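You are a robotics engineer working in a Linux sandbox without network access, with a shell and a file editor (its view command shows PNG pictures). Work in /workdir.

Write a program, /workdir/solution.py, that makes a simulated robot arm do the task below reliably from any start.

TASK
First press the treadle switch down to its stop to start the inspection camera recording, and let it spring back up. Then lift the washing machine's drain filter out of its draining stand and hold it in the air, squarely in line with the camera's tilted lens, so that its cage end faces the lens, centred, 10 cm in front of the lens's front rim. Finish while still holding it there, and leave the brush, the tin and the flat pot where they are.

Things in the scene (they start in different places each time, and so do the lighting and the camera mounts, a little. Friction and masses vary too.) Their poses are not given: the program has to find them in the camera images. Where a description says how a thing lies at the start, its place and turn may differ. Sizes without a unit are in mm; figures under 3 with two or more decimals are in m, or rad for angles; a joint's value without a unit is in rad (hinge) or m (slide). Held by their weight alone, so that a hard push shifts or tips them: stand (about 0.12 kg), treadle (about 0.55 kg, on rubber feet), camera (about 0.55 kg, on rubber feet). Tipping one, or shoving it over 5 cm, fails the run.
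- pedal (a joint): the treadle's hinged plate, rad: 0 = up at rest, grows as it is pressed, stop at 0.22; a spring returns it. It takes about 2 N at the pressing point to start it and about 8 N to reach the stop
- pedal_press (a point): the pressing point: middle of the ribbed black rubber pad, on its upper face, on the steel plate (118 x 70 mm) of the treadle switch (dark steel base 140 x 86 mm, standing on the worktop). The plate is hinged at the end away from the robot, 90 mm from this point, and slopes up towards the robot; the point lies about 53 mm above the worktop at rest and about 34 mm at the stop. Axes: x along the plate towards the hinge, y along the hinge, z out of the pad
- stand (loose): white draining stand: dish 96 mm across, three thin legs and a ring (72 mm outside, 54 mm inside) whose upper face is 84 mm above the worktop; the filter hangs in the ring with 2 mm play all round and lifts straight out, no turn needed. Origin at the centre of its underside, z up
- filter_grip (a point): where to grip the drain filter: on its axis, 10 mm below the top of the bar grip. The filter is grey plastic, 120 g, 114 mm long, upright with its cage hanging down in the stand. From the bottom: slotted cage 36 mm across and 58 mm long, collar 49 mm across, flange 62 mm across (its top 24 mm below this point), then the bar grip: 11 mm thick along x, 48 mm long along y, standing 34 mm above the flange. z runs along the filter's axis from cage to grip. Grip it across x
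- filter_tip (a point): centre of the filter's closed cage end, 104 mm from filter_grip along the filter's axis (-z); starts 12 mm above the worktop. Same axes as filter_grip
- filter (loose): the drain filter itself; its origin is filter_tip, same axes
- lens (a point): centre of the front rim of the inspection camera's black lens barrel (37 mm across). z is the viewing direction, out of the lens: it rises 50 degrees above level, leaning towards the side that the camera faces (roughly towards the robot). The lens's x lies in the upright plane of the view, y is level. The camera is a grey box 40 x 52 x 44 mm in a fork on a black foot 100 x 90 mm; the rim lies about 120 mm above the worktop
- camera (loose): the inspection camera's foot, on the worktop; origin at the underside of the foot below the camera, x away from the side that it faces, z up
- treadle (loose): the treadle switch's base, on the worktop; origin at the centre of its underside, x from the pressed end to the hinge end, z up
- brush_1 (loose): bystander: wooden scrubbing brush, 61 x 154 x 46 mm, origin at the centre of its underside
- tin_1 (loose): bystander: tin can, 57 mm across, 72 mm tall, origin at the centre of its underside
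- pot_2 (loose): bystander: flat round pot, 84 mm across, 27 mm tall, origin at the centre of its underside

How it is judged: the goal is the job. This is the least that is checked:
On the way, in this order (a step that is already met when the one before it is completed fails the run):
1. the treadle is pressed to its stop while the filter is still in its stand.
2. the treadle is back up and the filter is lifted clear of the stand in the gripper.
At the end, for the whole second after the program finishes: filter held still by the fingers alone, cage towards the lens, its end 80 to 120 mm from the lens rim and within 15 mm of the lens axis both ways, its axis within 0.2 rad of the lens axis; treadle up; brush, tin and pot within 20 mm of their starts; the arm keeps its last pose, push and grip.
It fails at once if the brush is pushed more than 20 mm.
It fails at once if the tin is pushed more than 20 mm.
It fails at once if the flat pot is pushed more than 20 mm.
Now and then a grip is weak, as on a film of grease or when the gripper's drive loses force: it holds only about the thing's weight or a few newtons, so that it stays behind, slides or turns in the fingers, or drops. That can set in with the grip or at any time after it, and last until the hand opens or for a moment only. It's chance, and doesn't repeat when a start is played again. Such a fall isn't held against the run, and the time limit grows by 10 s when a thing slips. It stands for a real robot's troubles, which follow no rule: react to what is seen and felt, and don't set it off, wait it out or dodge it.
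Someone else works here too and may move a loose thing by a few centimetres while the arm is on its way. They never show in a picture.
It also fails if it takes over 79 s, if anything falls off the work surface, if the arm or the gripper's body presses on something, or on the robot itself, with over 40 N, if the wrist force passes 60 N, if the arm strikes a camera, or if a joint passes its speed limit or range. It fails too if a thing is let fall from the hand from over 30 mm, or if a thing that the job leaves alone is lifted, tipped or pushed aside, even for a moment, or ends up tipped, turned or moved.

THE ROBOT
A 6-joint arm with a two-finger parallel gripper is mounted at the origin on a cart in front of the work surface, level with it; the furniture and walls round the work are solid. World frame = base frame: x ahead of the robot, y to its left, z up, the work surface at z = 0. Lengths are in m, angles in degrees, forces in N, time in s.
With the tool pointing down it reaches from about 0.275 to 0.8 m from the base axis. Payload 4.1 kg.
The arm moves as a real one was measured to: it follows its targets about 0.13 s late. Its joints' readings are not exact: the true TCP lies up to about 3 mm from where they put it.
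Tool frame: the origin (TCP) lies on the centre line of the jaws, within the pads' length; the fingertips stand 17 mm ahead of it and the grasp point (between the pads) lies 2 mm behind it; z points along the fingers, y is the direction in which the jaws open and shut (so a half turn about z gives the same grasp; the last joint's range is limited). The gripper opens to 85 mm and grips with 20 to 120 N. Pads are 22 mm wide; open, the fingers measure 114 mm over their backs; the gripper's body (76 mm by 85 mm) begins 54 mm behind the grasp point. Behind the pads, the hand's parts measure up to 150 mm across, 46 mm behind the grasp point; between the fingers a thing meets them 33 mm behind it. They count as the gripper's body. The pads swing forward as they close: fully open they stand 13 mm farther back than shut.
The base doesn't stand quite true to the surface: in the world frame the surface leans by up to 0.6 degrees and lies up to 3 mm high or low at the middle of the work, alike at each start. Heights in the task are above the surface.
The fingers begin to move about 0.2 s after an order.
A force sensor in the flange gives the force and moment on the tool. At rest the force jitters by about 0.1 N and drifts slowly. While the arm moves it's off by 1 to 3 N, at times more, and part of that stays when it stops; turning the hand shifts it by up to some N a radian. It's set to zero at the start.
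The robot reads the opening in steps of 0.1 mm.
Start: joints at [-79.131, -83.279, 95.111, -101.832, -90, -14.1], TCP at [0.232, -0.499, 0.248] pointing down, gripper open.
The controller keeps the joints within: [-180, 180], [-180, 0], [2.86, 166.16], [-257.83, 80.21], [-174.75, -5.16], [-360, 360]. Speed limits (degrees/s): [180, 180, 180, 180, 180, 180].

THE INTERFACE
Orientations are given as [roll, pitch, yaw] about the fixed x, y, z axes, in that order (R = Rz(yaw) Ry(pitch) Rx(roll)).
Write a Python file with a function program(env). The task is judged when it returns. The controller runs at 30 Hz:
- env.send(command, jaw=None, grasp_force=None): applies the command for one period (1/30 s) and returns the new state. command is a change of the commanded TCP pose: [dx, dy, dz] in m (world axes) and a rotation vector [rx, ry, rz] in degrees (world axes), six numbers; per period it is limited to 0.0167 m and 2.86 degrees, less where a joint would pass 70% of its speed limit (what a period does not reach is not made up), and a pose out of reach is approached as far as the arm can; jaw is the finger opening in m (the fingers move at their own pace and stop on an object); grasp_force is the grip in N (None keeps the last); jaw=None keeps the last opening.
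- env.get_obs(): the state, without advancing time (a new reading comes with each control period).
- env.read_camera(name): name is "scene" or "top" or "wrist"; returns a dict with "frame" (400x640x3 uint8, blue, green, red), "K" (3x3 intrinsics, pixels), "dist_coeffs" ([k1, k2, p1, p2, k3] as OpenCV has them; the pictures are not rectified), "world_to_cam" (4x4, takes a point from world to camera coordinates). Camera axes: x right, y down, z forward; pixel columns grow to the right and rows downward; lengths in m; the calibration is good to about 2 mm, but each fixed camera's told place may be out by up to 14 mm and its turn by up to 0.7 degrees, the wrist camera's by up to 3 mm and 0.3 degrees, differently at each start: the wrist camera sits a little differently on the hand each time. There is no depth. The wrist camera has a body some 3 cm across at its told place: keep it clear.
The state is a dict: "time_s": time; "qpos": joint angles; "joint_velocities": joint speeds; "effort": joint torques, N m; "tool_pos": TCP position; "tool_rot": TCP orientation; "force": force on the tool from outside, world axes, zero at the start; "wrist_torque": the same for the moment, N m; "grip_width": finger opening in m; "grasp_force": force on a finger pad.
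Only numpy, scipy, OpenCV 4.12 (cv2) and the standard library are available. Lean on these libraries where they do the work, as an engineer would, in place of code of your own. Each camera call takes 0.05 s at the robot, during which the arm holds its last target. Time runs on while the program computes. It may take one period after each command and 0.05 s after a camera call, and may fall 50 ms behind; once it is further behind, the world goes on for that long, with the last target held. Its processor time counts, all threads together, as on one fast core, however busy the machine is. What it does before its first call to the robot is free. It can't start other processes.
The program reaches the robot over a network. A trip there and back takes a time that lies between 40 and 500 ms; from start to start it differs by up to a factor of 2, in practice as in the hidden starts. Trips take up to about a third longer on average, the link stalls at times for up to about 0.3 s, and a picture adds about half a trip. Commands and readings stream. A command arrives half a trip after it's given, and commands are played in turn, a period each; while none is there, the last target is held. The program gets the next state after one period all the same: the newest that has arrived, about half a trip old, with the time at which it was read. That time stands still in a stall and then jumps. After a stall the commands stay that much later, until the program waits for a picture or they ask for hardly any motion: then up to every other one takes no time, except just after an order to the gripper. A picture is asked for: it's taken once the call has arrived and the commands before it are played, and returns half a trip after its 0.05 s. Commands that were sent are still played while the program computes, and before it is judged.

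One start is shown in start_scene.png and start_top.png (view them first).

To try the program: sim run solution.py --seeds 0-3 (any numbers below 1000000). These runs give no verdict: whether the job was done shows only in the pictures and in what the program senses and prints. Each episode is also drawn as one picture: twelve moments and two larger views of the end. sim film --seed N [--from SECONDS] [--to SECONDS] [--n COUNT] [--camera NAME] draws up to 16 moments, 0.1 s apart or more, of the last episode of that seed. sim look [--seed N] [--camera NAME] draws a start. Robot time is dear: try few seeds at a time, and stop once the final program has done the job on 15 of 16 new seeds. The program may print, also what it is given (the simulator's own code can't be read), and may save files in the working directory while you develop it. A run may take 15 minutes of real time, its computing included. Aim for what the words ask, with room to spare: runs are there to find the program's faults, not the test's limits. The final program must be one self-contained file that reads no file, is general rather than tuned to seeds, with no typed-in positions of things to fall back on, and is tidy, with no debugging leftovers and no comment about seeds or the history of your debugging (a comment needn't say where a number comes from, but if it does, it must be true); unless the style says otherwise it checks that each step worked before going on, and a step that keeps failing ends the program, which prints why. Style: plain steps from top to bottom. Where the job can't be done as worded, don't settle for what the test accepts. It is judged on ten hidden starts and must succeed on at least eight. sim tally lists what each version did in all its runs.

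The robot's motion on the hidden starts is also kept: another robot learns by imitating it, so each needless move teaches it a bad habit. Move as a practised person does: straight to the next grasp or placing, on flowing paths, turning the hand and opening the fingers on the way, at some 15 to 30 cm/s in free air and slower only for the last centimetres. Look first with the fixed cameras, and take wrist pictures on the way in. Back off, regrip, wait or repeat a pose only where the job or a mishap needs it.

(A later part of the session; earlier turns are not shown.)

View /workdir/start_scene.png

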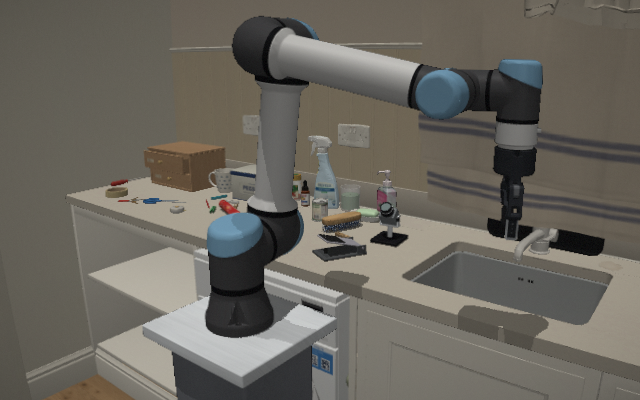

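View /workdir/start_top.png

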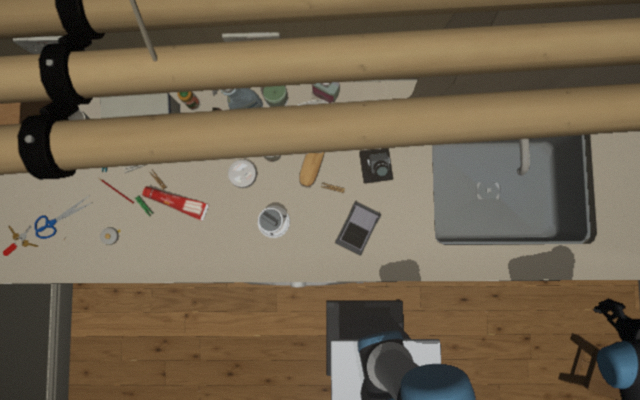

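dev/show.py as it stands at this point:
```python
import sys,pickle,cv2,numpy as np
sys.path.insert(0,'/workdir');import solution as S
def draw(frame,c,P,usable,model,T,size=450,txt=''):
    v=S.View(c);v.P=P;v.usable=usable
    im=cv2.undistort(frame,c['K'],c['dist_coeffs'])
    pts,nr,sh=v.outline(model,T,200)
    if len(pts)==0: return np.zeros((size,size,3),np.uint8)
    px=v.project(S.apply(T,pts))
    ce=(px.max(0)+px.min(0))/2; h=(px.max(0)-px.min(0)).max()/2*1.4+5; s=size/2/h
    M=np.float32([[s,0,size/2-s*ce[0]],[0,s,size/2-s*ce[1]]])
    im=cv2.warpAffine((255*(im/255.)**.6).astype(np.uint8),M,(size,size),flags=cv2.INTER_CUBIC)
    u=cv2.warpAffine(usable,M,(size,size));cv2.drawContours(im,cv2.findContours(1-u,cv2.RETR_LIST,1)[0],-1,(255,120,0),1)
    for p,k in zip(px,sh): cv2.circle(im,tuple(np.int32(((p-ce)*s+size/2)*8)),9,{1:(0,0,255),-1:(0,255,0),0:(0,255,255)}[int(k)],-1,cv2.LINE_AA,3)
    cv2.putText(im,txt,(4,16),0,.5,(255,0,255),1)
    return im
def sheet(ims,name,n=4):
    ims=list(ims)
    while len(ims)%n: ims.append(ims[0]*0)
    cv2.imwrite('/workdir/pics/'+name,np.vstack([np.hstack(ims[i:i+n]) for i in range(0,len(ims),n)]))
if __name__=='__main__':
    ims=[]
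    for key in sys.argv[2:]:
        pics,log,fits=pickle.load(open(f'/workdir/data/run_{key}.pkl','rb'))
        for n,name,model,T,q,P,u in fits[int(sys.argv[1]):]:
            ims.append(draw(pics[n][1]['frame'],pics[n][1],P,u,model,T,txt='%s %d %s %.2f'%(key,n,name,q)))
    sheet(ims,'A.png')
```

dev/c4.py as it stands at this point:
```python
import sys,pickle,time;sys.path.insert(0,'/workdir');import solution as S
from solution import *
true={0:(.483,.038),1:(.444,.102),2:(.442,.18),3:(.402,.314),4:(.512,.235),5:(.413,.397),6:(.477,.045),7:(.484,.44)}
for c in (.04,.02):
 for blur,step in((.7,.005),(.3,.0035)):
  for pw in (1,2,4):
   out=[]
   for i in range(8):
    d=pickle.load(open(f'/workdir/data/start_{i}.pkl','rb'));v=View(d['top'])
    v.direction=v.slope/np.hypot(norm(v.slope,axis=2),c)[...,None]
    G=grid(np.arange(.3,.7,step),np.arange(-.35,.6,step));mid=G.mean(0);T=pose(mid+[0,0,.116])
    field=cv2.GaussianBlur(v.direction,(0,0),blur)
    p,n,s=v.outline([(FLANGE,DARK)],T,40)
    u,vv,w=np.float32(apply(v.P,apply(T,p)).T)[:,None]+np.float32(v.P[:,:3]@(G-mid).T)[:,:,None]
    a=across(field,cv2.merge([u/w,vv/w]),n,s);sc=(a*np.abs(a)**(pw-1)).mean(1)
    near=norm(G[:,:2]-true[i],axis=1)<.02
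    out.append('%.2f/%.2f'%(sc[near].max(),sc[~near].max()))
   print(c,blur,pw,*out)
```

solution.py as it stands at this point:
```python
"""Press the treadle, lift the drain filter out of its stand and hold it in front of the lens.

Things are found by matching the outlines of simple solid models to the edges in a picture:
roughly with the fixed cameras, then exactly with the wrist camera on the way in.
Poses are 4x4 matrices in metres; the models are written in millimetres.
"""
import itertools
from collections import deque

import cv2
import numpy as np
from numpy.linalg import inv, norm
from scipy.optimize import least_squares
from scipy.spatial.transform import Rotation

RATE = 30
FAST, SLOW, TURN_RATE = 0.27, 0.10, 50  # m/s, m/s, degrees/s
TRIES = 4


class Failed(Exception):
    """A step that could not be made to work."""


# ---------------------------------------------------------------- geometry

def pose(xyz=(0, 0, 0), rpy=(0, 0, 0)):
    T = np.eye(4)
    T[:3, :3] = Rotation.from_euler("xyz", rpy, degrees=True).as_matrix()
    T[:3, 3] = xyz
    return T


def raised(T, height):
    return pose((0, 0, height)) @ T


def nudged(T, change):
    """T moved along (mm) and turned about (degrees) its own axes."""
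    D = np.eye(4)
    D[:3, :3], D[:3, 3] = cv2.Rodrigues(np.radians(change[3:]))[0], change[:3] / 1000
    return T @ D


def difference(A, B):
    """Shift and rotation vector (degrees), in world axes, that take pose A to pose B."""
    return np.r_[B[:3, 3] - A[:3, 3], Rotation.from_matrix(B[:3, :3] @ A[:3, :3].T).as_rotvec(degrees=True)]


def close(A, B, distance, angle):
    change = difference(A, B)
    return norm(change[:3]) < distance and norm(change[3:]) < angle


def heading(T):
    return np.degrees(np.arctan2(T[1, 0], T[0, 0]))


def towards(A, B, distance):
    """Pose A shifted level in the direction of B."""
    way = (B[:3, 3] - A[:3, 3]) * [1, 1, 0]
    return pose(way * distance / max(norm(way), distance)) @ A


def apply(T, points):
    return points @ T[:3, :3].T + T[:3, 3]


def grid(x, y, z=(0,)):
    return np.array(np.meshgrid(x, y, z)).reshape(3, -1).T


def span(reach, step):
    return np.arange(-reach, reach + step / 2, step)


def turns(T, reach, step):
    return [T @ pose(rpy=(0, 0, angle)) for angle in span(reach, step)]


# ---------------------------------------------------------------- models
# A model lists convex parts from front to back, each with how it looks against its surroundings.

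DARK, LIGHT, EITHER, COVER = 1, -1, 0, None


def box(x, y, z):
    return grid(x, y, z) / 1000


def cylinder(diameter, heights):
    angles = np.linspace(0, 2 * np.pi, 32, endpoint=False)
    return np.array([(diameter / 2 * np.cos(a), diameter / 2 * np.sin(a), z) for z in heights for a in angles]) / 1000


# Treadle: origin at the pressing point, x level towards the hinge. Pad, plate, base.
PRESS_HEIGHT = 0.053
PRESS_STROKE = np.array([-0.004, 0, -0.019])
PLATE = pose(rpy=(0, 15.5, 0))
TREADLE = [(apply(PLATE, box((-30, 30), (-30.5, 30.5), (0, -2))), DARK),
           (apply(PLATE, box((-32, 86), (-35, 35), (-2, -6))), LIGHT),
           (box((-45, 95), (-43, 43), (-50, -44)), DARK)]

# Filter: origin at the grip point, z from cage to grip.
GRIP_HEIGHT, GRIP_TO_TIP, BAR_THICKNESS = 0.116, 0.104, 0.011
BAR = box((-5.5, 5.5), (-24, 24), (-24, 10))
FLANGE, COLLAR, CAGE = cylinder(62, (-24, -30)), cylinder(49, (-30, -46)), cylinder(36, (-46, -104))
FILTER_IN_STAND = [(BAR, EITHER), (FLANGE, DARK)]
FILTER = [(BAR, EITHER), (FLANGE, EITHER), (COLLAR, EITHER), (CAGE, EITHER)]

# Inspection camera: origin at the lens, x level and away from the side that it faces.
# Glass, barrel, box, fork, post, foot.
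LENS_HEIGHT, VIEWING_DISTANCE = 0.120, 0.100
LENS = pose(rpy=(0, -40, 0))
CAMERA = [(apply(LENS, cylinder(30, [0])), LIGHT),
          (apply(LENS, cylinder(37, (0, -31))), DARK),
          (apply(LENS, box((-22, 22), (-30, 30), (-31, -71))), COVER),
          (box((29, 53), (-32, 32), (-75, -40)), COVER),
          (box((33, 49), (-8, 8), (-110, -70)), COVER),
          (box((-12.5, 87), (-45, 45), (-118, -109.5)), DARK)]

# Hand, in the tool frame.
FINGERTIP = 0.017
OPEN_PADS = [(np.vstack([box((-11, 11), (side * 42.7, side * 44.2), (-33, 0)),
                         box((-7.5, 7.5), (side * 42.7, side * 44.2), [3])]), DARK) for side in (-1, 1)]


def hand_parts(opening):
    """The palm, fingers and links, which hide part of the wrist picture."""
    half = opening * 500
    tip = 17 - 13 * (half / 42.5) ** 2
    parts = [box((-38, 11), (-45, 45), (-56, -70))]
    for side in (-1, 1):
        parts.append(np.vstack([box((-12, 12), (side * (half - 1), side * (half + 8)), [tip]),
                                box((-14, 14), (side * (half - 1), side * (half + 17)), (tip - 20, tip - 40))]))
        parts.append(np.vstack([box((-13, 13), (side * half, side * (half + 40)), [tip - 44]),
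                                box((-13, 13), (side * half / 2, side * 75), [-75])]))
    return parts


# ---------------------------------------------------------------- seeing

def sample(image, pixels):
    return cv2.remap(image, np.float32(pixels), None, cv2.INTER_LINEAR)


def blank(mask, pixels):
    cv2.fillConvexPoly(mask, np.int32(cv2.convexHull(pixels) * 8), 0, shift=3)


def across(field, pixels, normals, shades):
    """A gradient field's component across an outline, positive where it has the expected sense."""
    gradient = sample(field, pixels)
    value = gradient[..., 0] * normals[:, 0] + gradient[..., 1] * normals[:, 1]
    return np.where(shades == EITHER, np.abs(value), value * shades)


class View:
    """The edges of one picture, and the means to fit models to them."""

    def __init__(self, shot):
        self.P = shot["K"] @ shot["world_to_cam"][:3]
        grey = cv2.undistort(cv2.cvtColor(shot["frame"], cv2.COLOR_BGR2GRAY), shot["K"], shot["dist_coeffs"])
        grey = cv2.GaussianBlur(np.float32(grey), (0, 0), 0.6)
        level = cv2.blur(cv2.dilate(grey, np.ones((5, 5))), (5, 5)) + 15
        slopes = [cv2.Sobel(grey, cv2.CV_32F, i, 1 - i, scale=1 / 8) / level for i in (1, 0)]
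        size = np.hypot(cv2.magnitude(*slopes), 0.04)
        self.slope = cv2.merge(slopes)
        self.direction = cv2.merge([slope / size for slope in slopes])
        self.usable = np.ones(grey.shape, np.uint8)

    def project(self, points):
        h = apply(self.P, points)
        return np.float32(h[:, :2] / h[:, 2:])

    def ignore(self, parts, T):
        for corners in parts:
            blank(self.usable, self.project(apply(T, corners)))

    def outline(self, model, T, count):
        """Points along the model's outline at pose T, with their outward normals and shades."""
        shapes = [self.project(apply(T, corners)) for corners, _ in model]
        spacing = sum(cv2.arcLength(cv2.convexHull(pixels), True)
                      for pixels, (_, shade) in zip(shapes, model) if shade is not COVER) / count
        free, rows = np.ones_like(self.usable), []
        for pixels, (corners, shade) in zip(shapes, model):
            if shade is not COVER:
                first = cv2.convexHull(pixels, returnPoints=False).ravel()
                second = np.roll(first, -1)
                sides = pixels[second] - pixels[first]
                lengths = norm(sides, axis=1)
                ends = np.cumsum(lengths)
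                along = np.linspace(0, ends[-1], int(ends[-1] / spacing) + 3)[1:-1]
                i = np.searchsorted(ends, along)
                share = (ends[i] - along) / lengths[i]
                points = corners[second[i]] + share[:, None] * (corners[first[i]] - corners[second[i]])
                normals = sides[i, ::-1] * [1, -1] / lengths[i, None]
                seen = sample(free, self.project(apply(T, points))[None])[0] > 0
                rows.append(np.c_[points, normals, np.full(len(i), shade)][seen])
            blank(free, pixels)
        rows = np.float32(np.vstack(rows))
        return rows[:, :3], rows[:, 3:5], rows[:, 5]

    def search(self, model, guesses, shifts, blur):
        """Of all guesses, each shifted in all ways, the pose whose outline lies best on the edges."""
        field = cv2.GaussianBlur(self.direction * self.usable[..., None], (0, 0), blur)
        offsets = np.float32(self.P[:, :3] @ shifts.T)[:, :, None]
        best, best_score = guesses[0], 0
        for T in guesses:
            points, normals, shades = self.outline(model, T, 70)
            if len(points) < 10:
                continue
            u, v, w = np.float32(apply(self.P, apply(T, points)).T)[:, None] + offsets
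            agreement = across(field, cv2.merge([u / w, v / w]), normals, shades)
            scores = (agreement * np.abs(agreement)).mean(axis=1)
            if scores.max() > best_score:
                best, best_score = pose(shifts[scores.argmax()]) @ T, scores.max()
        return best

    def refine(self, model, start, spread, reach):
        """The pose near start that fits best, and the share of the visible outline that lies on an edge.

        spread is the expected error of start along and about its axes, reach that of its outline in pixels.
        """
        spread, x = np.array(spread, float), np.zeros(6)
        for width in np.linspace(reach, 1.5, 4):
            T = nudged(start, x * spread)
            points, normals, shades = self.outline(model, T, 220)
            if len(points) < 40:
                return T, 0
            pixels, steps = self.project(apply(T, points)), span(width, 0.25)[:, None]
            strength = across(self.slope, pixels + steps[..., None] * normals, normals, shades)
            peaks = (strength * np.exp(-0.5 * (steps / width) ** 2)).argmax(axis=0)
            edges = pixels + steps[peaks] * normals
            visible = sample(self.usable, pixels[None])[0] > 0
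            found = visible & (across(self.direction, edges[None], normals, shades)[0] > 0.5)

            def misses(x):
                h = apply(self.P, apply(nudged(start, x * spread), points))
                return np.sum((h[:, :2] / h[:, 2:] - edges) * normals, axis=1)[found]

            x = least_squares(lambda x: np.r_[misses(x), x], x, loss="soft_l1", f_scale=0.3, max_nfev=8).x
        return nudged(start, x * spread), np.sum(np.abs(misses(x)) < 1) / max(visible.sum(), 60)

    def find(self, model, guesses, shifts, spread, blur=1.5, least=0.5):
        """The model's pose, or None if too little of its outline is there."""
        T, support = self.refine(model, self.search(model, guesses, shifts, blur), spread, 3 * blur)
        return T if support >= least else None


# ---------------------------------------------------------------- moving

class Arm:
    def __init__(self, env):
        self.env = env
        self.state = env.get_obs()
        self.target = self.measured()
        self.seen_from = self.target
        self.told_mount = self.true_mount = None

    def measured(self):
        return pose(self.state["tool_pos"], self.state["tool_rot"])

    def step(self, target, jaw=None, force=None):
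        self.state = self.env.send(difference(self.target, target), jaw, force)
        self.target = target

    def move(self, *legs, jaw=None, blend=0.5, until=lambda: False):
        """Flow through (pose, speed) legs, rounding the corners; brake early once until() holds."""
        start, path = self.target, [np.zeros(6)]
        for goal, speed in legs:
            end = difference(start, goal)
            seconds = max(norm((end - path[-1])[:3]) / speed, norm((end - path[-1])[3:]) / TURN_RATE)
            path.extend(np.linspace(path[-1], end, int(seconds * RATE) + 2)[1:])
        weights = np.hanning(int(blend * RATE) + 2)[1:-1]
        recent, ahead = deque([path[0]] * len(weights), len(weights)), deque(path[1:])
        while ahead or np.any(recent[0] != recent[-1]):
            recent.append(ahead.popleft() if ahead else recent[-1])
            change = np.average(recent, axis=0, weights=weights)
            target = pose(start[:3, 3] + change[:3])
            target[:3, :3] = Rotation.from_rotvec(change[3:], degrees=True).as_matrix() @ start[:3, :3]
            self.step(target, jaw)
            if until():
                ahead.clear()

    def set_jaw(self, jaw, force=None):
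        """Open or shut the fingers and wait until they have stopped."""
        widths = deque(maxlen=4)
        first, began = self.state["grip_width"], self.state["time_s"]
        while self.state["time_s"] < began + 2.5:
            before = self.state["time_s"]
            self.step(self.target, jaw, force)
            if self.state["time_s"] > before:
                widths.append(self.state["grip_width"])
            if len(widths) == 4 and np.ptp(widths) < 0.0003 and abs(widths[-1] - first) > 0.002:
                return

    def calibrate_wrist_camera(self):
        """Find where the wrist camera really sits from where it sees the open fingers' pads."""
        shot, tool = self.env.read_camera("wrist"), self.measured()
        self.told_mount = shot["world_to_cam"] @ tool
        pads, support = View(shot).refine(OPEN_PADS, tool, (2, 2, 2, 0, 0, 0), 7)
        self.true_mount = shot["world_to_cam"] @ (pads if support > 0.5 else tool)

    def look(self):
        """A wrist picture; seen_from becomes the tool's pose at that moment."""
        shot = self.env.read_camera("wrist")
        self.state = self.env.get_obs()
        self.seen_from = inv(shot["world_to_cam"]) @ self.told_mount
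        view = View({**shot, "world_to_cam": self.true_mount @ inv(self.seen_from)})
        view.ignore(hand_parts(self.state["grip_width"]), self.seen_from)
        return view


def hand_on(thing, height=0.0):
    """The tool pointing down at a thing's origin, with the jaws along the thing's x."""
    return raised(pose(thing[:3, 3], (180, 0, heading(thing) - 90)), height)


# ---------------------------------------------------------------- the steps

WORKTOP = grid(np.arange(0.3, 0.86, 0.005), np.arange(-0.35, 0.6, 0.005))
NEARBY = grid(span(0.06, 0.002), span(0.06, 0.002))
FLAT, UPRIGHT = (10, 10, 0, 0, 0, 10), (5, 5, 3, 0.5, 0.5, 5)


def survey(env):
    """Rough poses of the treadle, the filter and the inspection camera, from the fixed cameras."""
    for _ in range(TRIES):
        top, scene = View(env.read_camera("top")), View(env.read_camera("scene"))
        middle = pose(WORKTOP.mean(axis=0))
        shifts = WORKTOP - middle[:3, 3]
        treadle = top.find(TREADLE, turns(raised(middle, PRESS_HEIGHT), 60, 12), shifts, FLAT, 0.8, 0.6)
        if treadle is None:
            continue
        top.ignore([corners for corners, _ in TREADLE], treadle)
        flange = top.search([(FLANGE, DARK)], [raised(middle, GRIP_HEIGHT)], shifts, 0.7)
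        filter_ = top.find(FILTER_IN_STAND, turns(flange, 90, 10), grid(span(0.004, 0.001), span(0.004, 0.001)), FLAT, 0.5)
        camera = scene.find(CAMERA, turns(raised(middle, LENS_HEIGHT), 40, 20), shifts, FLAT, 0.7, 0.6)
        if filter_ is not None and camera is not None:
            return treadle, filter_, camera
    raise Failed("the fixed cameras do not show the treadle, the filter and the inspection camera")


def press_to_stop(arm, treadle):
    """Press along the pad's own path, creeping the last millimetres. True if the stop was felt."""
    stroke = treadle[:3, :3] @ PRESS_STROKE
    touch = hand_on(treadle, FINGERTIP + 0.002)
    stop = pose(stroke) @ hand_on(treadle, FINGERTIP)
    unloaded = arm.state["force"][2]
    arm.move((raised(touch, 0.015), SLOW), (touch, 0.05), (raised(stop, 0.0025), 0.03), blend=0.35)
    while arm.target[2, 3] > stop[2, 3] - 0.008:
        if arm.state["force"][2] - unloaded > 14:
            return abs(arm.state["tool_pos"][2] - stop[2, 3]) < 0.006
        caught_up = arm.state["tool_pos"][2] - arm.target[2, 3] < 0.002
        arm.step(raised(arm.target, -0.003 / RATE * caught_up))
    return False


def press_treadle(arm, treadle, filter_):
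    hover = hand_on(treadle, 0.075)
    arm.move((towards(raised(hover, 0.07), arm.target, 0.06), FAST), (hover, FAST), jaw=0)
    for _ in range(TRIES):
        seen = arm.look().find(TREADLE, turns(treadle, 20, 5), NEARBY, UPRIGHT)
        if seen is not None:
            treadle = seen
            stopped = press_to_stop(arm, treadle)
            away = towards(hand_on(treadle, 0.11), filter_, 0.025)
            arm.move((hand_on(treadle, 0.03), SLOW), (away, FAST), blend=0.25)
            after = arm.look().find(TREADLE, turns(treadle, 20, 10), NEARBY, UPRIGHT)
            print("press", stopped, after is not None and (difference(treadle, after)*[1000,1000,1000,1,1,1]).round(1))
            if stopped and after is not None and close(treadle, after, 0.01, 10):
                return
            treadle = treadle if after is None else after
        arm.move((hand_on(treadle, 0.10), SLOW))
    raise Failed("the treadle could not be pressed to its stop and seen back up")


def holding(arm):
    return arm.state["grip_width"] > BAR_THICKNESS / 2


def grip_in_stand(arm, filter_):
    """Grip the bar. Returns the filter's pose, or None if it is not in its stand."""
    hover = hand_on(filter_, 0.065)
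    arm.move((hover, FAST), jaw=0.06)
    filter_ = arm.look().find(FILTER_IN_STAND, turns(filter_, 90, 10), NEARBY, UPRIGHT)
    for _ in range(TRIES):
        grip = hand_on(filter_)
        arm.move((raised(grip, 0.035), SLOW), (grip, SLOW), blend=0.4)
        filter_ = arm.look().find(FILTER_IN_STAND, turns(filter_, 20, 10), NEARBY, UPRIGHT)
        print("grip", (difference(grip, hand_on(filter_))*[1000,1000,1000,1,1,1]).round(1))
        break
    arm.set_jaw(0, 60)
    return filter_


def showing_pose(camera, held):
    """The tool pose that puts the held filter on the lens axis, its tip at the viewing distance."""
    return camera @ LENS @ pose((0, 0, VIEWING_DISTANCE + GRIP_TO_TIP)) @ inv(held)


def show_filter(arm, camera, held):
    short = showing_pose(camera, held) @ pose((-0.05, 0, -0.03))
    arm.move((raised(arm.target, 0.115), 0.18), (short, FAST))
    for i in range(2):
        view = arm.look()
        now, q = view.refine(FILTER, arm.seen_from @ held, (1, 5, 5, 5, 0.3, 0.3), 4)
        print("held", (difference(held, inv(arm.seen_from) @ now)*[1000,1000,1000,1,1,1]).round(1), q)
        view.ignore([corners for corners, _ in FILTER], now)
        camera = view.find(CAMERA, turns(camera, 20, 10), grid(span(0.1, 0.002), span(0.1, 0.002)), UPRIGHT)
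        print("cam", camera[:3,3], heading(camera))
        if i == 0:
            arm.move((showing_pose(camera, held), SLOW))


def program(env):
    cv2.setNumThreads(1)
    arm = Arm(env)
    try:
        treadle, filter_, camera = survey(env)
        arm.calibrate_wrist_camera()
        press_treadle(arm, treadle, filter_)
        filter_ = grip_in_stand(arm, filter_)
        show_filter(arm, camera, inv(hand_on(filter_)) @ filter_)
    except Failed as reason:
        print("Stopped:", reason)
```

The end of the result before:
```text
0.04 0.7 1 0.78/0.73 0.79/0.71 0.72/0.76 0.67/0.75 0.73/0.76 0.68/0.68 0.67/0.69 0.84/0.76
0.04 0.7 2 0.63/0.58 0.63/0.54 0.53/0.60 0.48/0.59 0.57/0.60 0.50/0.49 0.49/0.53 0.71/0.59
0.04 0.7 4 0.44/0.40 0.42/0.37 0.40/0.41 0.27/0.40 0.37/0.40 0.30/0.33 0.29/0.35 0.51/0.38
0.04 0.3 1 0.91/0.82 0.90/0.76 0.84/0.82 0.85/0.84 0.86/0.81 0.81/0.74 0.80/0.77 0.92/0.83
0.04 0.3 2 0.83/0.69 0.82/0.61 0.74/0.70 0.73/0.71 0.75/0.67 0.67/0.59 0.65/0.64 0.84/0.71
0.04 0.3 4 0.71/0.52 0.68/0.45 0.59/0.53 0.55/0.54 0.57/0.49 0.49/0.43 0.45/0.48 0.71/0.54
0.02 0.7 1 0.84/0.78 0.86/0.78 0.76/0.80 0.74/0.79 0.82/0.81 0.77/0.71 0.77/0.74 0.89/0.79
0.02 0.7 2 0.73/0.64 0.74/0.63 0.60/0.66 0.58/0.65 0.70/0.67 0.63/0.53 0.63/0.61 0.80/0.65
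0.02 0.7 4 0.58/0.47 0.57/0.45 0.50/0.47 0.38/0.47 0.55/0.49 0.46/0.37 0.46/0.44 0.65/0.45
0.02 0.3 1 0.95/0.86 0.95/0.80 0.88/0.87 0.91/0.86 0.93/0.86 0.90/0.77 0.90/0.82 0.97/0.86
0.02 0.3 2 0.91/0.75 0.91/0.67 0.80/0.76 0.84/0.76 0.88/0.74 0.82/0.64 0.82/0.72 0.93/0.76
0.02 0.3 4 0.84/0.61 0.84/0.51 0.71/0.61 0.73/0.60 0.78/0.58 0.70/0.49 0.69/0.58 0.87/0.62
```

```bash
cd /workdir; python3 - <<'E'
s=open('solution.py').read()
s=s.replace("cv2.magnitude(*slopes), 0.04)","cv2.magnitude(*slopes), 0.02)").replace("normals, shades)[0] > 0.5)","normals, shades)[0] > 0.7)")
a=s.index("def survey");b=s.index("def press_to_stop")
s=s[:a]+'''def survey(env):
    """Rough poses of the treadle, the filter and the inspection camera, from the fixed cameras."""
    for _ in range(TRIES):
        top, scene = View(env.read_camera("top")), View(env.read_camera("scene"))
        treadle = top.find(TREADLE, turns(raised(MIDDLE, PRESS_HEIGHT), 60, 12), WORKTOP, FLAT, 0.8)
        camera = scene.find(CAMERA, turns(raised(MIDDLE, LENS_HEIGHT), 40, 20), WORKTOP, FLAT, 0.7)
        if treadle is None or camera is None:
            continue
        top.ignore([corners for corners, _ in TREADLE], treadle)
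        top.ignore([cylinder(140, [0])], camera)
        flange = top.search([(FLANGE, DARK)], [raised(MIDDLE, GRIP_HEIGHT)], WORKTOP, 0.6)
        flange = top.find([(FLANGE, DARK)], [flange], grid(span(0.004, 0.001), span(0.004, 0.001)), FLAT, 0.5)
        if flange is not None:
            # The edges inside the flange are mostly the bar's long sides, which face along its x.
            slopes = sample(top.slope, top.project(apply(flange, box(span(14, 2), span(14, 2), [-5])))[None])[0]
            along_x, along_y = np.diff(top.project(apply(flange, np.array([[0.01, 0, 0], [0, 0, 0], [0, 0.01, 0]]))), axis=0)
            x, y = np.linalg.svd(slopes @ np.c_[-along_x, along_y], full_matrices=False)[2][0]
            return treadle, flange @ pose(rpy=(0, 0, np.degrees(np.arctan(y / x)))), camera
    raise Failed("the fixed cameras do not show the treadle, the filter and the inspection camera")


'''+s[b:]
s=s.replace("WORKTOP = grid(np.arange(0.3, 0.86, 0.005), np.arange(-0.35, 0.6, 0.005))","MIDDLE = pose((0.57, 0.12, 0))\nWORKTOP = grid(span(0.27, 0.0045), span(0.45, 0.0045))")
open('solution.py','w').write(s)
E
cat > dev/c5.py <<'E'
import sys,pickle,time;sys.path.insert(0,'/workdir');import solution as S
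for i in range(8):
    d=pickle.load(open(f'/workdir/data/start_{i}.pkl','rb'))
    class E:
        def read_camera(s,n): return d[n]
    t=time.time();print([(T[:2,3].round(3),round(S.heading(T))) for T in S.survey(E())],time.time()-t)
E
python3 dev/c5.py && sim run dev/rec.py --seeds 0-2
```

```text
[(array([0.432, 0.329]), 26), (array([0.483, 0.038]), -4), (array([ 0.691, -0.084]), 12)] 0.3345317840576172
[(array([0.447, 0.306]), 24), (array([0.443, 0.101]), 14), (array([ 0.716, -0.117]), 15)] 0.2861464023590088
[(array([0.535, 0.36 ]), -11), (array([0.441, 0.183]), -26), (array([0.699, 0.035]), 16)] 0.2887694835662842
[(array([ 0.494, -0.025]), -8), (array([0.402, 0.315]), 0), (array([ 0.64 , -0.005]), -7)] 0.2910730838775635
[(array([0.459, 0.057]), -30), (array([0.512, 0.235]), -35), (array([ 0.638, -0.032]), -10)] 0.29047298431396484
[(array([0.466, 0.08 ]), -46), (array([0.413, 0.398]), -15), (array([ 0.71 , -0.074]), -3)] 0.29866886138916016
[(array([0.43 , 0.256]), -25), (array([0.481, 0.043]), -40), (array([0.736, 0.117]), -19)] 0.28961968421936035
[(array([0.465, 0.231]), 16), (array([0.484, 0.44 ]), -32), (array([ 0.615, -0.086]), 18)] 0.29077744483947754
seed 0: ran (20.07 s, 0.81 s of it while the program computed)
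  peaks (forces smoothed over 0.04 s; joint_speed as a share of its limit): {'wrist_N': 30.17, 'joint_speed': 0.26}
  printed:
      t=0.3 top TREADLE q=0.89 [432.4 329.1  53. ] 25.7
      t=0.7 scene CAMERA q=0.98 [690.9 -83.5 120. ] 12.0
      t=0.3 top ? q=1.00 [482.9  37.9 116. ] 0.3
      t=1.6 wrist OPEN_PADS q=0.71 [ 231.6 -498.2  248.4] -65.0
      t=5.9 wrist TREADLE q=0.89 [422.8 329.2  50.3] 26.8
      t=10.2 wrist TREADLE q=0.88 [422.6 329.3  50.4] 27.0
    press True [-0.1  0.1  0.1 -0.1 -0.   0.2]
      t=12.1 wrist FILTER_IN_STAND q=0.97 [476.4  39.4 113.7] -1.9
      t=13.7 wrist FILTER_IN_STAND q=0.94 [476.1  39.8 114.7] -2.1
    grip [-0.2  0.4  1.  -0.  -0.  -0.2]
      t=17.0 wrist FILTER q=0.77 [531.5 -64.9 299.3] 11.7
    held [-0.3  0.  -1.2 -0.1  0.2 -0. ] 0.7681159420289855
      t=17.0 wrist CAMERA q=0.88 [675.3 -76.7 119.8] 13.3
    cam [ 0.67530641 -0.07673907  0.11979555] 13.316090295871907
      t=18.6 wrist FILTER q=0.67 [ 545.9 -103.5  277.2] 13.9
    held [-0.3  0.  -0.9 -0.2  0.1 -0. ] 0.6666666666666666
      t=18.6 wrist CAMERA q=0.90 [674.3 -77.4 121.1] 13.4
    cam [ 0.67430706 -0.07741486  0.1211056 ] 13.390555715896523
    key 06396 end 18.65 0.010804 16.048003435134888
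seed 1: ran (17.83 s, 0.75 s of it while the program computed)
  peaks (forces smoothed over 0.04 s; joint_speed as a share of its limit): {'wrist_N': 22.91, 'joint_speed': 0.25}
  printed:
      t=0.2 top TREADLE q=0.90 [446.9 306.   53. ] 24.0
      t=0.5 scene CAMERA q=0.99 [ 715.7 -117.4  120. ] 15.1
      t=0.2 top ? q=1.00 [443.2 101.3 116. ] 0.3
      t=1.2 wrist OPEN_PADS q=0.70 [ 234.5 -497.3  248.3] -65.0
      t=5.2 wrist TREADLE q=0.89 [455.8 291.1  50.1] 24.4
      t=9.0 wrist TREADLE q=0.89 [455.3 291.2  50.3] 24.7
    press True [-0.4  0.1  0.3 -0.2 -0.   0.3]
      t=10.4 wrist FILTER_IN_STAND q=0.89 [451.8  85.5 114. ] 15.1
      t=11.9 wrist FILTER_IN_STAND q=0.92 [451.1  86.1 114.2] 14.7
    grip [-0.7  0.6  0.2 -0.  -0.  -0.3]
      t=15.0 wrist FILTER q=0.87 [ 555.6 -105.1  298. ] 15.2
    held [-1.1  0.1  0.  -0.1  0.7 -0.2] 0.8656716417910447
      t=15.0 wrist CAMERA q=0.86 [ 701.3 -120.4  121.3] 14.7
    cam [ 0.70128403 -0.12041501  0.12133115] 14.699752093565946
      t=16.4 wrist FILTER q=0.90 [ 572.8 -151.1  277.5] 15.2
    held [-1.1  0.   0.  -0.1  0.7 -0.3] 0.8955223880597015
      t=16.4 wrist CAMERA q=0.89 [ 701.6 -120.7  120.7] 14.7
    cam [ 0.70157791 -0.12073682  0.12067403] 14.665273698199647
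    key 07448 end 16.4667 0.010064 59.22771334648132
seed 2: ran (18.82 s, 0.73 s of it while the program computed)
  peaks (forces smoothed over 0.04 s; joint_speed as a share of its limit): {'wrist_N': 20.77, 'joint_speed': 0.31}
  printed:
      t=0.2 top TREADLE q=0.88 [534.6 359.9  53. ] -10.6
      t=0.5 scene CAMERA q=1.00 [699.1  35.2 120. ] 16.2
      t=0.2 top ? q=0.98 [441.1 182.9 116. ] 0.5
      t=1.2 wrist OPEN_PADS q=0.71 [ 231.9 -497.2  247.3] -65.0
      t=5.7 wrist TREADLE q=0.80 [521.3 357.5  50.4] -10.1
      t=9.5 wrist TREADLE q=0.86 [521.2 357.6  50.8] -10.1
    press True [-0.1  0.1  0.4 -0.4  0.2 -0. ]
      t=11.0 wrist FILTER_IN_STAND q=0.95 [428.8 181.7 113.6] -27.0
      t=12.4 wrist FILTER_IN_STAND q=0.93 [429.4 182.5 114. ] -27.1
    grip [ 0.7  0.8  0.4 -0.  -0.  -0.1]
      t=15.8 wrist FILTER q=0.84 [538.6  42.3 299.5] 15.8
    held [-0.8  0.1 -0.8 -0.4 -0.3 -0.1] 0.835820895522388
      t=15.8 wrist CAMERA q=0.98 [692.9  20.9 118.3] 16.5
    cam [0.69290019 0.02092401 0.11833802] 16.451098705739
      t=17.4 wrist FILTER q=0.81 [566.1 -12.4 275.2] 17.0
    held [-1.   0.1  0.2 -0.1 -0.2 -0.1] 0.8059701492537313
      t=17.4 wrist CAMERA q=0.93 [693.   20.9 118.4] 16.4
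    cam [0.69297018 0.02090645 0.11837745] 16.439560262649447
    key 12330 end 17.4583 0.010064 59.37850534915924
seed 0 drawn, picture: /workdir/pics/film_12_0.png
seed 1 drawn, picture: /workdir/pics/film_12_1.png
seed 2 drawn, picture: /workdir/pics/film_12_2.png
3 run
```

```bash
cd /workdir; cat > dev/lg.py <<'E'
import sys,pickle,numpy as np
pics,log,fits=pickle.load(open(f'/workdir/data/run_{sys.argv[1]}.pkl','rb'))
a,b,k=float(sys.argv[2]),float(sys.argv[3]),int(sys.argv[4])
for c,j,o in log[::k]:
    if a<=o['time_s']<=b: print('%.2f'%o['time_s'],(o['tool_pos']*1000).round(1),'v=%.0f'%(np.linalg.norm(c[:3])*3e4),o['force'].round(1),j,'%.1f %.1f'%(o['grip_width']*1000,o['grasp_force']))
E
python3 dev/lg.py 06396 6 19 3; python3 dev/show.py 4 06396 07448
```

View /workdir/pics/A.png

View /workdir/pics/film_12_0.png

```text
6.04 [432.4 329.1 128. ] v=31 [-0.2 -0.  -0.1] None 0.0 0.0
6.14 [432.4 329.1 128. ] v=79 [-0.3  0.2 -0.1] None 0.0 0.0
6.25 [432.4 329.1 128. ] v=96 [-0.4  0.3 -0.1] None 0.0 0.0
6.37 [432.2 329.1 126.9] v=96 [-0.2 -0.1  0.4] None 0.0 0.0
6.47 [431.4 329.1 123.6] v=92 [-1.2 -0.1  0.7] None 0.0 0.0
6.57 [430.2 329.2 117.7] v=70 [-1.3 -0.8 -0.1] None 0.0 0.0
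6.66 [428.5 329.2 109.8] v=48 [1.2 0.8 0.3] None 0.0 0.0
6.77 [426.2 329.2  99.8] v=45 [-0.6 -0.6 -0.7] None 0.0 0.0
6.87 [424.4 329.2  91. ] v=40 [-0.8  1.   1. ] None 0.0 0.0
6.95 [423.4 329.2  85. ] v=32 [-1.2 -0.1  0.7] None 0.0 0.0
7.05 [422.9 329.2  79.3] v=30 [-0.6 -0.5  0.7] None 0.0 0.0
7.17 [422.8 329.2  73.9] v=30 [-0.1  1.2  1.5] None 0.0 0.0
7.25 [422.6 329.1  70.5] v=30 [-0.4  0.2 -1.5] None 0.0 0.0
7.33 [422.4 329.   68. ] v=30 [-1.4 -0.7  3. ] None 0.0 1.4
7.47 [421.7 328.7  64.1] v=25 [-2.4 -1.3  4.5] None 0.0 2.0
7.55 [421.2 328.4  61.7] v=10 [-3.1 -1.1  5.8] None 0.0 2.4
7.66 [420.5 328.   58.5] v=0 [-4.2 -2.2  6.5] None 0.0 2.9
7.76 [419.9 327.7  55.6] v=0 [-4.2 -1.9  7.4] None 0.0 3.3
7.87 [419.5 327.5  53. ] v=0 [-3.5 -2.4  8.2] None 0.0 3.6
7.95 [419.2 327.4  51.8] v=3 [-3.6 -2.1  7.8] None 0.0 3.8
8.06 [419.2 327.3  51.3] v=3 [-3.3 -2.2  7.8] None 0.0 3.8
8.16 [419.2 327.3  51.2] v=3 [-3.5 -2.2  8.2] None 0.0 3.8
8.27 [419.2 327.3  51.1] v=3 [-3.8 -2.   8.4] None 0.0 3.9
8.37 [419.1 327.3  50.9] v=3 [-4.1 -3.   8.4] None 0.0 3.9
8.46 [419.1 327.3  50.6] v=3 [-4.3 -2.6  8.8] None 0.0 4.0
8.55 [419.1 327.3  50.3] v=3 [-4.7 -2.7  8.5] None 0.0 4.0
8.67 [419.1 327.3  49.9] v=3 [-5.1 -3.4  8.5] None 0.0 4.1
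8.76 [419.1 327.3  49.7] v=3 [-5.7 -3.3 11.6] None 0.0 5.5
8.82 [419.1 327.3  49.6] v=3 [-7.3 -3.8 13. ] None 0.0 6.4
8.92 [419.1 327.3  49.5] v=16 [-8.7 -5.  16.9] None 0.0 8.1
9.06 [419.1 327.3  49.2] v=82 [-11.3  -6.3  21.6] None 0.0 10.5
9.15 [419.2 327.3  49.1] v=98 [-12.4  -7.3  24.9] None 0.0 12.0
9.25 [419.2 327.3  49. ] v=103 [-13.6  -7.8  27.2] None 0.0 13.1
9.35 [419.1 327.3  50.1] v=192 [-5.2 -3.9  7. ] None 0.0 4.0
9.45 [419.8 327.7  55.7] v=251 [-3.3 -1.6  5.8] None 0.0 2.9
9.57 [421.5 328.6  66.3] v=251 [2.2 1.4 1.3] None -0.0 1.1
9.65 [422.1 328.3  74.9] v=157 [ 0. -1. -1.] None -0.0 0.0
9.77 [423.6 324.3  94.3] v=9 [-1.6  1.4 -0.9] None 0.0 0.0
10.29 [427.9 304.8 160.2] v=16 [-0.2 -0.5 -0.9] 0.06 0.0 0.0
10.39 [427.8 304.8 160.3] v=84 [-0.3  0.1 -1.4] 0.06 0.0 0.0
10.47 [427.8 304.7 160.3] v=181 [ 0.   0.3 -0.4] 0.06 0.0 0.0
10.58 [427.8 304.7 160.3] v=248 [-0.2  0.2 -0.7] 0.06 0.0 0.0
10.69 [428.2 302.8 160.4] v=264 [0.3 1.2 0.3] 0.06 2.4 0.0
10.79 [429.7 295.6 161. ] v=264 [-2.6 -0.2  0.1] 0.06 17.0 0.0
10.87 [432.  284.8 161.8] v=264 [-2.1  0.2 -0.5] 0.06 28.3 0.0
11.00 [438.1 256.3 164.1] v=264 [ 0.2  0.5 -1.4] 0.06 48.2 0.0
11.10 [443.3 231.2 166. ] v=264 [ 0.3 -1.6 -1.3] 0.06 59.8 0.0
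11.17 [446.9 214.2 167.4] v=264 [-1.9  1.1 -1. ] 0.06 59.9 0.0
11.29 [453.5 181.9 169.9] v=258 [-0.7 -0.8 -0.1] 0.06 59.9 0.0
11.39 [458.9 156.1 171.9] v=209 [ 1.1 -0.6 -0.9] 0.06 59.9 0.0
11.48 [463.8 132.5 173.7] v=116 [ 1.1 -0.1 -2.3] 0.06 59.9 0.0
11.59 [469.5 104.6 175.9] v=33 [0.6 0.6 0.5] 0.06 59.9 0.0
11.70 [475.   77.7 177.9] v=1 [ 1.4 -2.1  0.3] 0.06 59.9 0.0
12.32 [482.9  37.9 181. ] v=11 [ 2.3 -0.5 -0.7] None 59.9 0.0
12.37 [482.9  37.9 181. ] v=49 [ 2.5 -0.5 -0.4] None 59.9 0.0
12.52 [482.9  37.9 181. ] v=88 [ 2.4 -0.5 -0.8] None 59.9 0.0
12.60 [482.9  37.9 180.8] v=99 [ 2.9 -0.2  0.1] None 59.9 0.0
12.72 [482.4  38.  178.2] v=97 [ 2.2 -0.9 -0.1] None 59.9 0.0
12.82 [481.2  38.3 172.8] v=96 [ 2.  -1.4 -0.4] None 59.9 0.0
12.91 [480.2  38.6 166.9] v=95 [ 2.3 -1.5  0.1] None 59.9 0.0
12.98 [478.9  38.8 160.5] v=85 [ 2.3 -1.6  0.6] None 59.9 0.0
13.07 [477.7  39.1 152.6] v=48 [ 3.1 -0.   0.6] None 59.9 0.0
13.20 [476.6  39.3 140.9] v=10 [ 2.  -1.1  0.9] None 59.9 0.0
13.74 [476.3  39.4 113.8] v=0 [ 2.7 -1.6 -0.1] 0 59.9 0.0
13.85 [476.4  39.4 113.7] v=0 [ 2.6 -1.3 -0.1] 0 59.9 0.0
13.93 [476.4  39.4 113.7] v=0 [ 2.7 -1.5  0.3] 0 59.9 0.0
14.04 [476.4  39.4 113.7] v=0 [ 2.4 -1.1 -0. ] 0 59.9 0.0
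14.15 [476.4  39.4 113.7] v=0 [ 2.4 -1.   0. ] 0 59.5 0.0
14.22 [476.4  39.4 113.7] v=0 [ 2.5 -1.  -0.1] 0 49.3 0.0
14.33 [476.4  39.4 113.7] v=0 [ 2.5 -1.3 -0.2] 0 33.0 0.0
14.45 [476.4  39.4 113.7] v=0 [ 2.2 -1.5  0. ] 0 15.4 0.0
14.55 [476.4  39.4 113.8] v=0 [ 1.7 -1.2  1.9] 0 10.1 59.7
14.64 [476.4  39.4 113.8] v=1 [ 1.8 -1.5  1.4] None 10.1 59.7
14.72 [476.4  39.4 113.8] v=21 [ 2.  -1.5  1.7] None 10.1 59.6
14.84 [476.4  39.4 113.8] v=75 [ 2.3 -1.5  0.4] None 10.8 16.8
14.95 [476.4  39.4 113.8] v=136 [ 2.5 -1.2 -0.4] None 10.8 16.2
15.04 [476.3  39.4 114. ] v=169 [ 1.6 -1.2 -1.8] None 10.8 16.0
15.12 [476.2  39.4 115.9] v=173 [ 1.1 -0.6 -2. ] None 10.8 16.0
15.25 [476.1  39.4 124.9] v=173 [ 2.5 -0.3 -3.1] None 10.8 16.0
15.34 [476.2  39.4 136.8] v=170 [ 1.3 -1.3 -4.2] None 10.8 16.0
15.45 [476.4  39.4 154.1] v=156 [ 3.   0.5 -1.2] None 10.8 16.0
15.54 [476.5  39.4 169.8] v=144 [ 1.6 -1.9 -2.1] None 10.8 16.0
15.65 [476.6  39.3 188.2] v=153 [ 3.4 -2.8 -1.6] None 10.8 16.0
15.75 [476.8  38.8 203.2] v=160 [ 3.5 -1.1 -2.5] None 10.8 16.0
15.85 [478.3  36.3 217.9] v=161 [ 2.4  0.2 -1.8] None 10.8 16.0
15.93 [481.   31.4 228.5] v=161 [ 2.5  0.2 -2.1] None 10.8 16.0
16.05 [486.9  20.4 240.3] v=161 [ 1.6 -1.2 -1. ] None 10.8 16.0
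16.11 [490.5  13.8 245.3] v=161 [ 1.9 -0.6  0.1] None 10.8 16.0
16.22 [497.4   0.9 254.3] v=151 [ 1.7 -0.8 -0.8] None 10.8 16.0
16.35 [506.1 -15.3 265.2] v=110 [ 1.1 -1.5 -0.7] None 10.8 16.0
16.40 [509.4 -21.4 269.3] v=51 [-0.8 -1.5  0.3] None 10.8 16.0
16.52 [517.6 -36.6 279.5] v=10 [0.6 1.  0.7] None 10.8 16.0
17.17 [533.  -66.2 299.5] v=0 [ 0.3 -0.1  1.1] None 10.8 16.0
17.28 [533.1 -66.2 299.5] v=12 [0.4 0.3 0.9] None 10.8 16.0
17.38 [533.1 -66.2 299.5] v=42 [ 0.5 -0.2  0.7] None 10.8 16.0
17.49 [533.1 -66.2 299.5] v=75 [ 0.3 -0.3  0.7] None 10.8 16.0
17.58 [533.2 -66.5 299.3] v=93 [-0.   0.2  0.2] None 10.8 16.0
17.68 [533.4 -67.2 298.9] v=94 [-0.9  0.6  0.3] None 10.8 16.0
17.79 [534.5 -69.9 297.3] v=83 [0.  0.4 1.4] None 10.8 16.0
17.88 [536.  -74.  294.8] v=53 [ 0.7  0.9 -0. ] None 10.8 16.0
17.96 [537.9 -79.5 291.4] v=20 [-0.5  1.3  2.2] None 10.8 16.0
18.05 [540.4 -86.3 287.2] v=2 [-0.1  0.3  1.3] None 10.8 16.0
```

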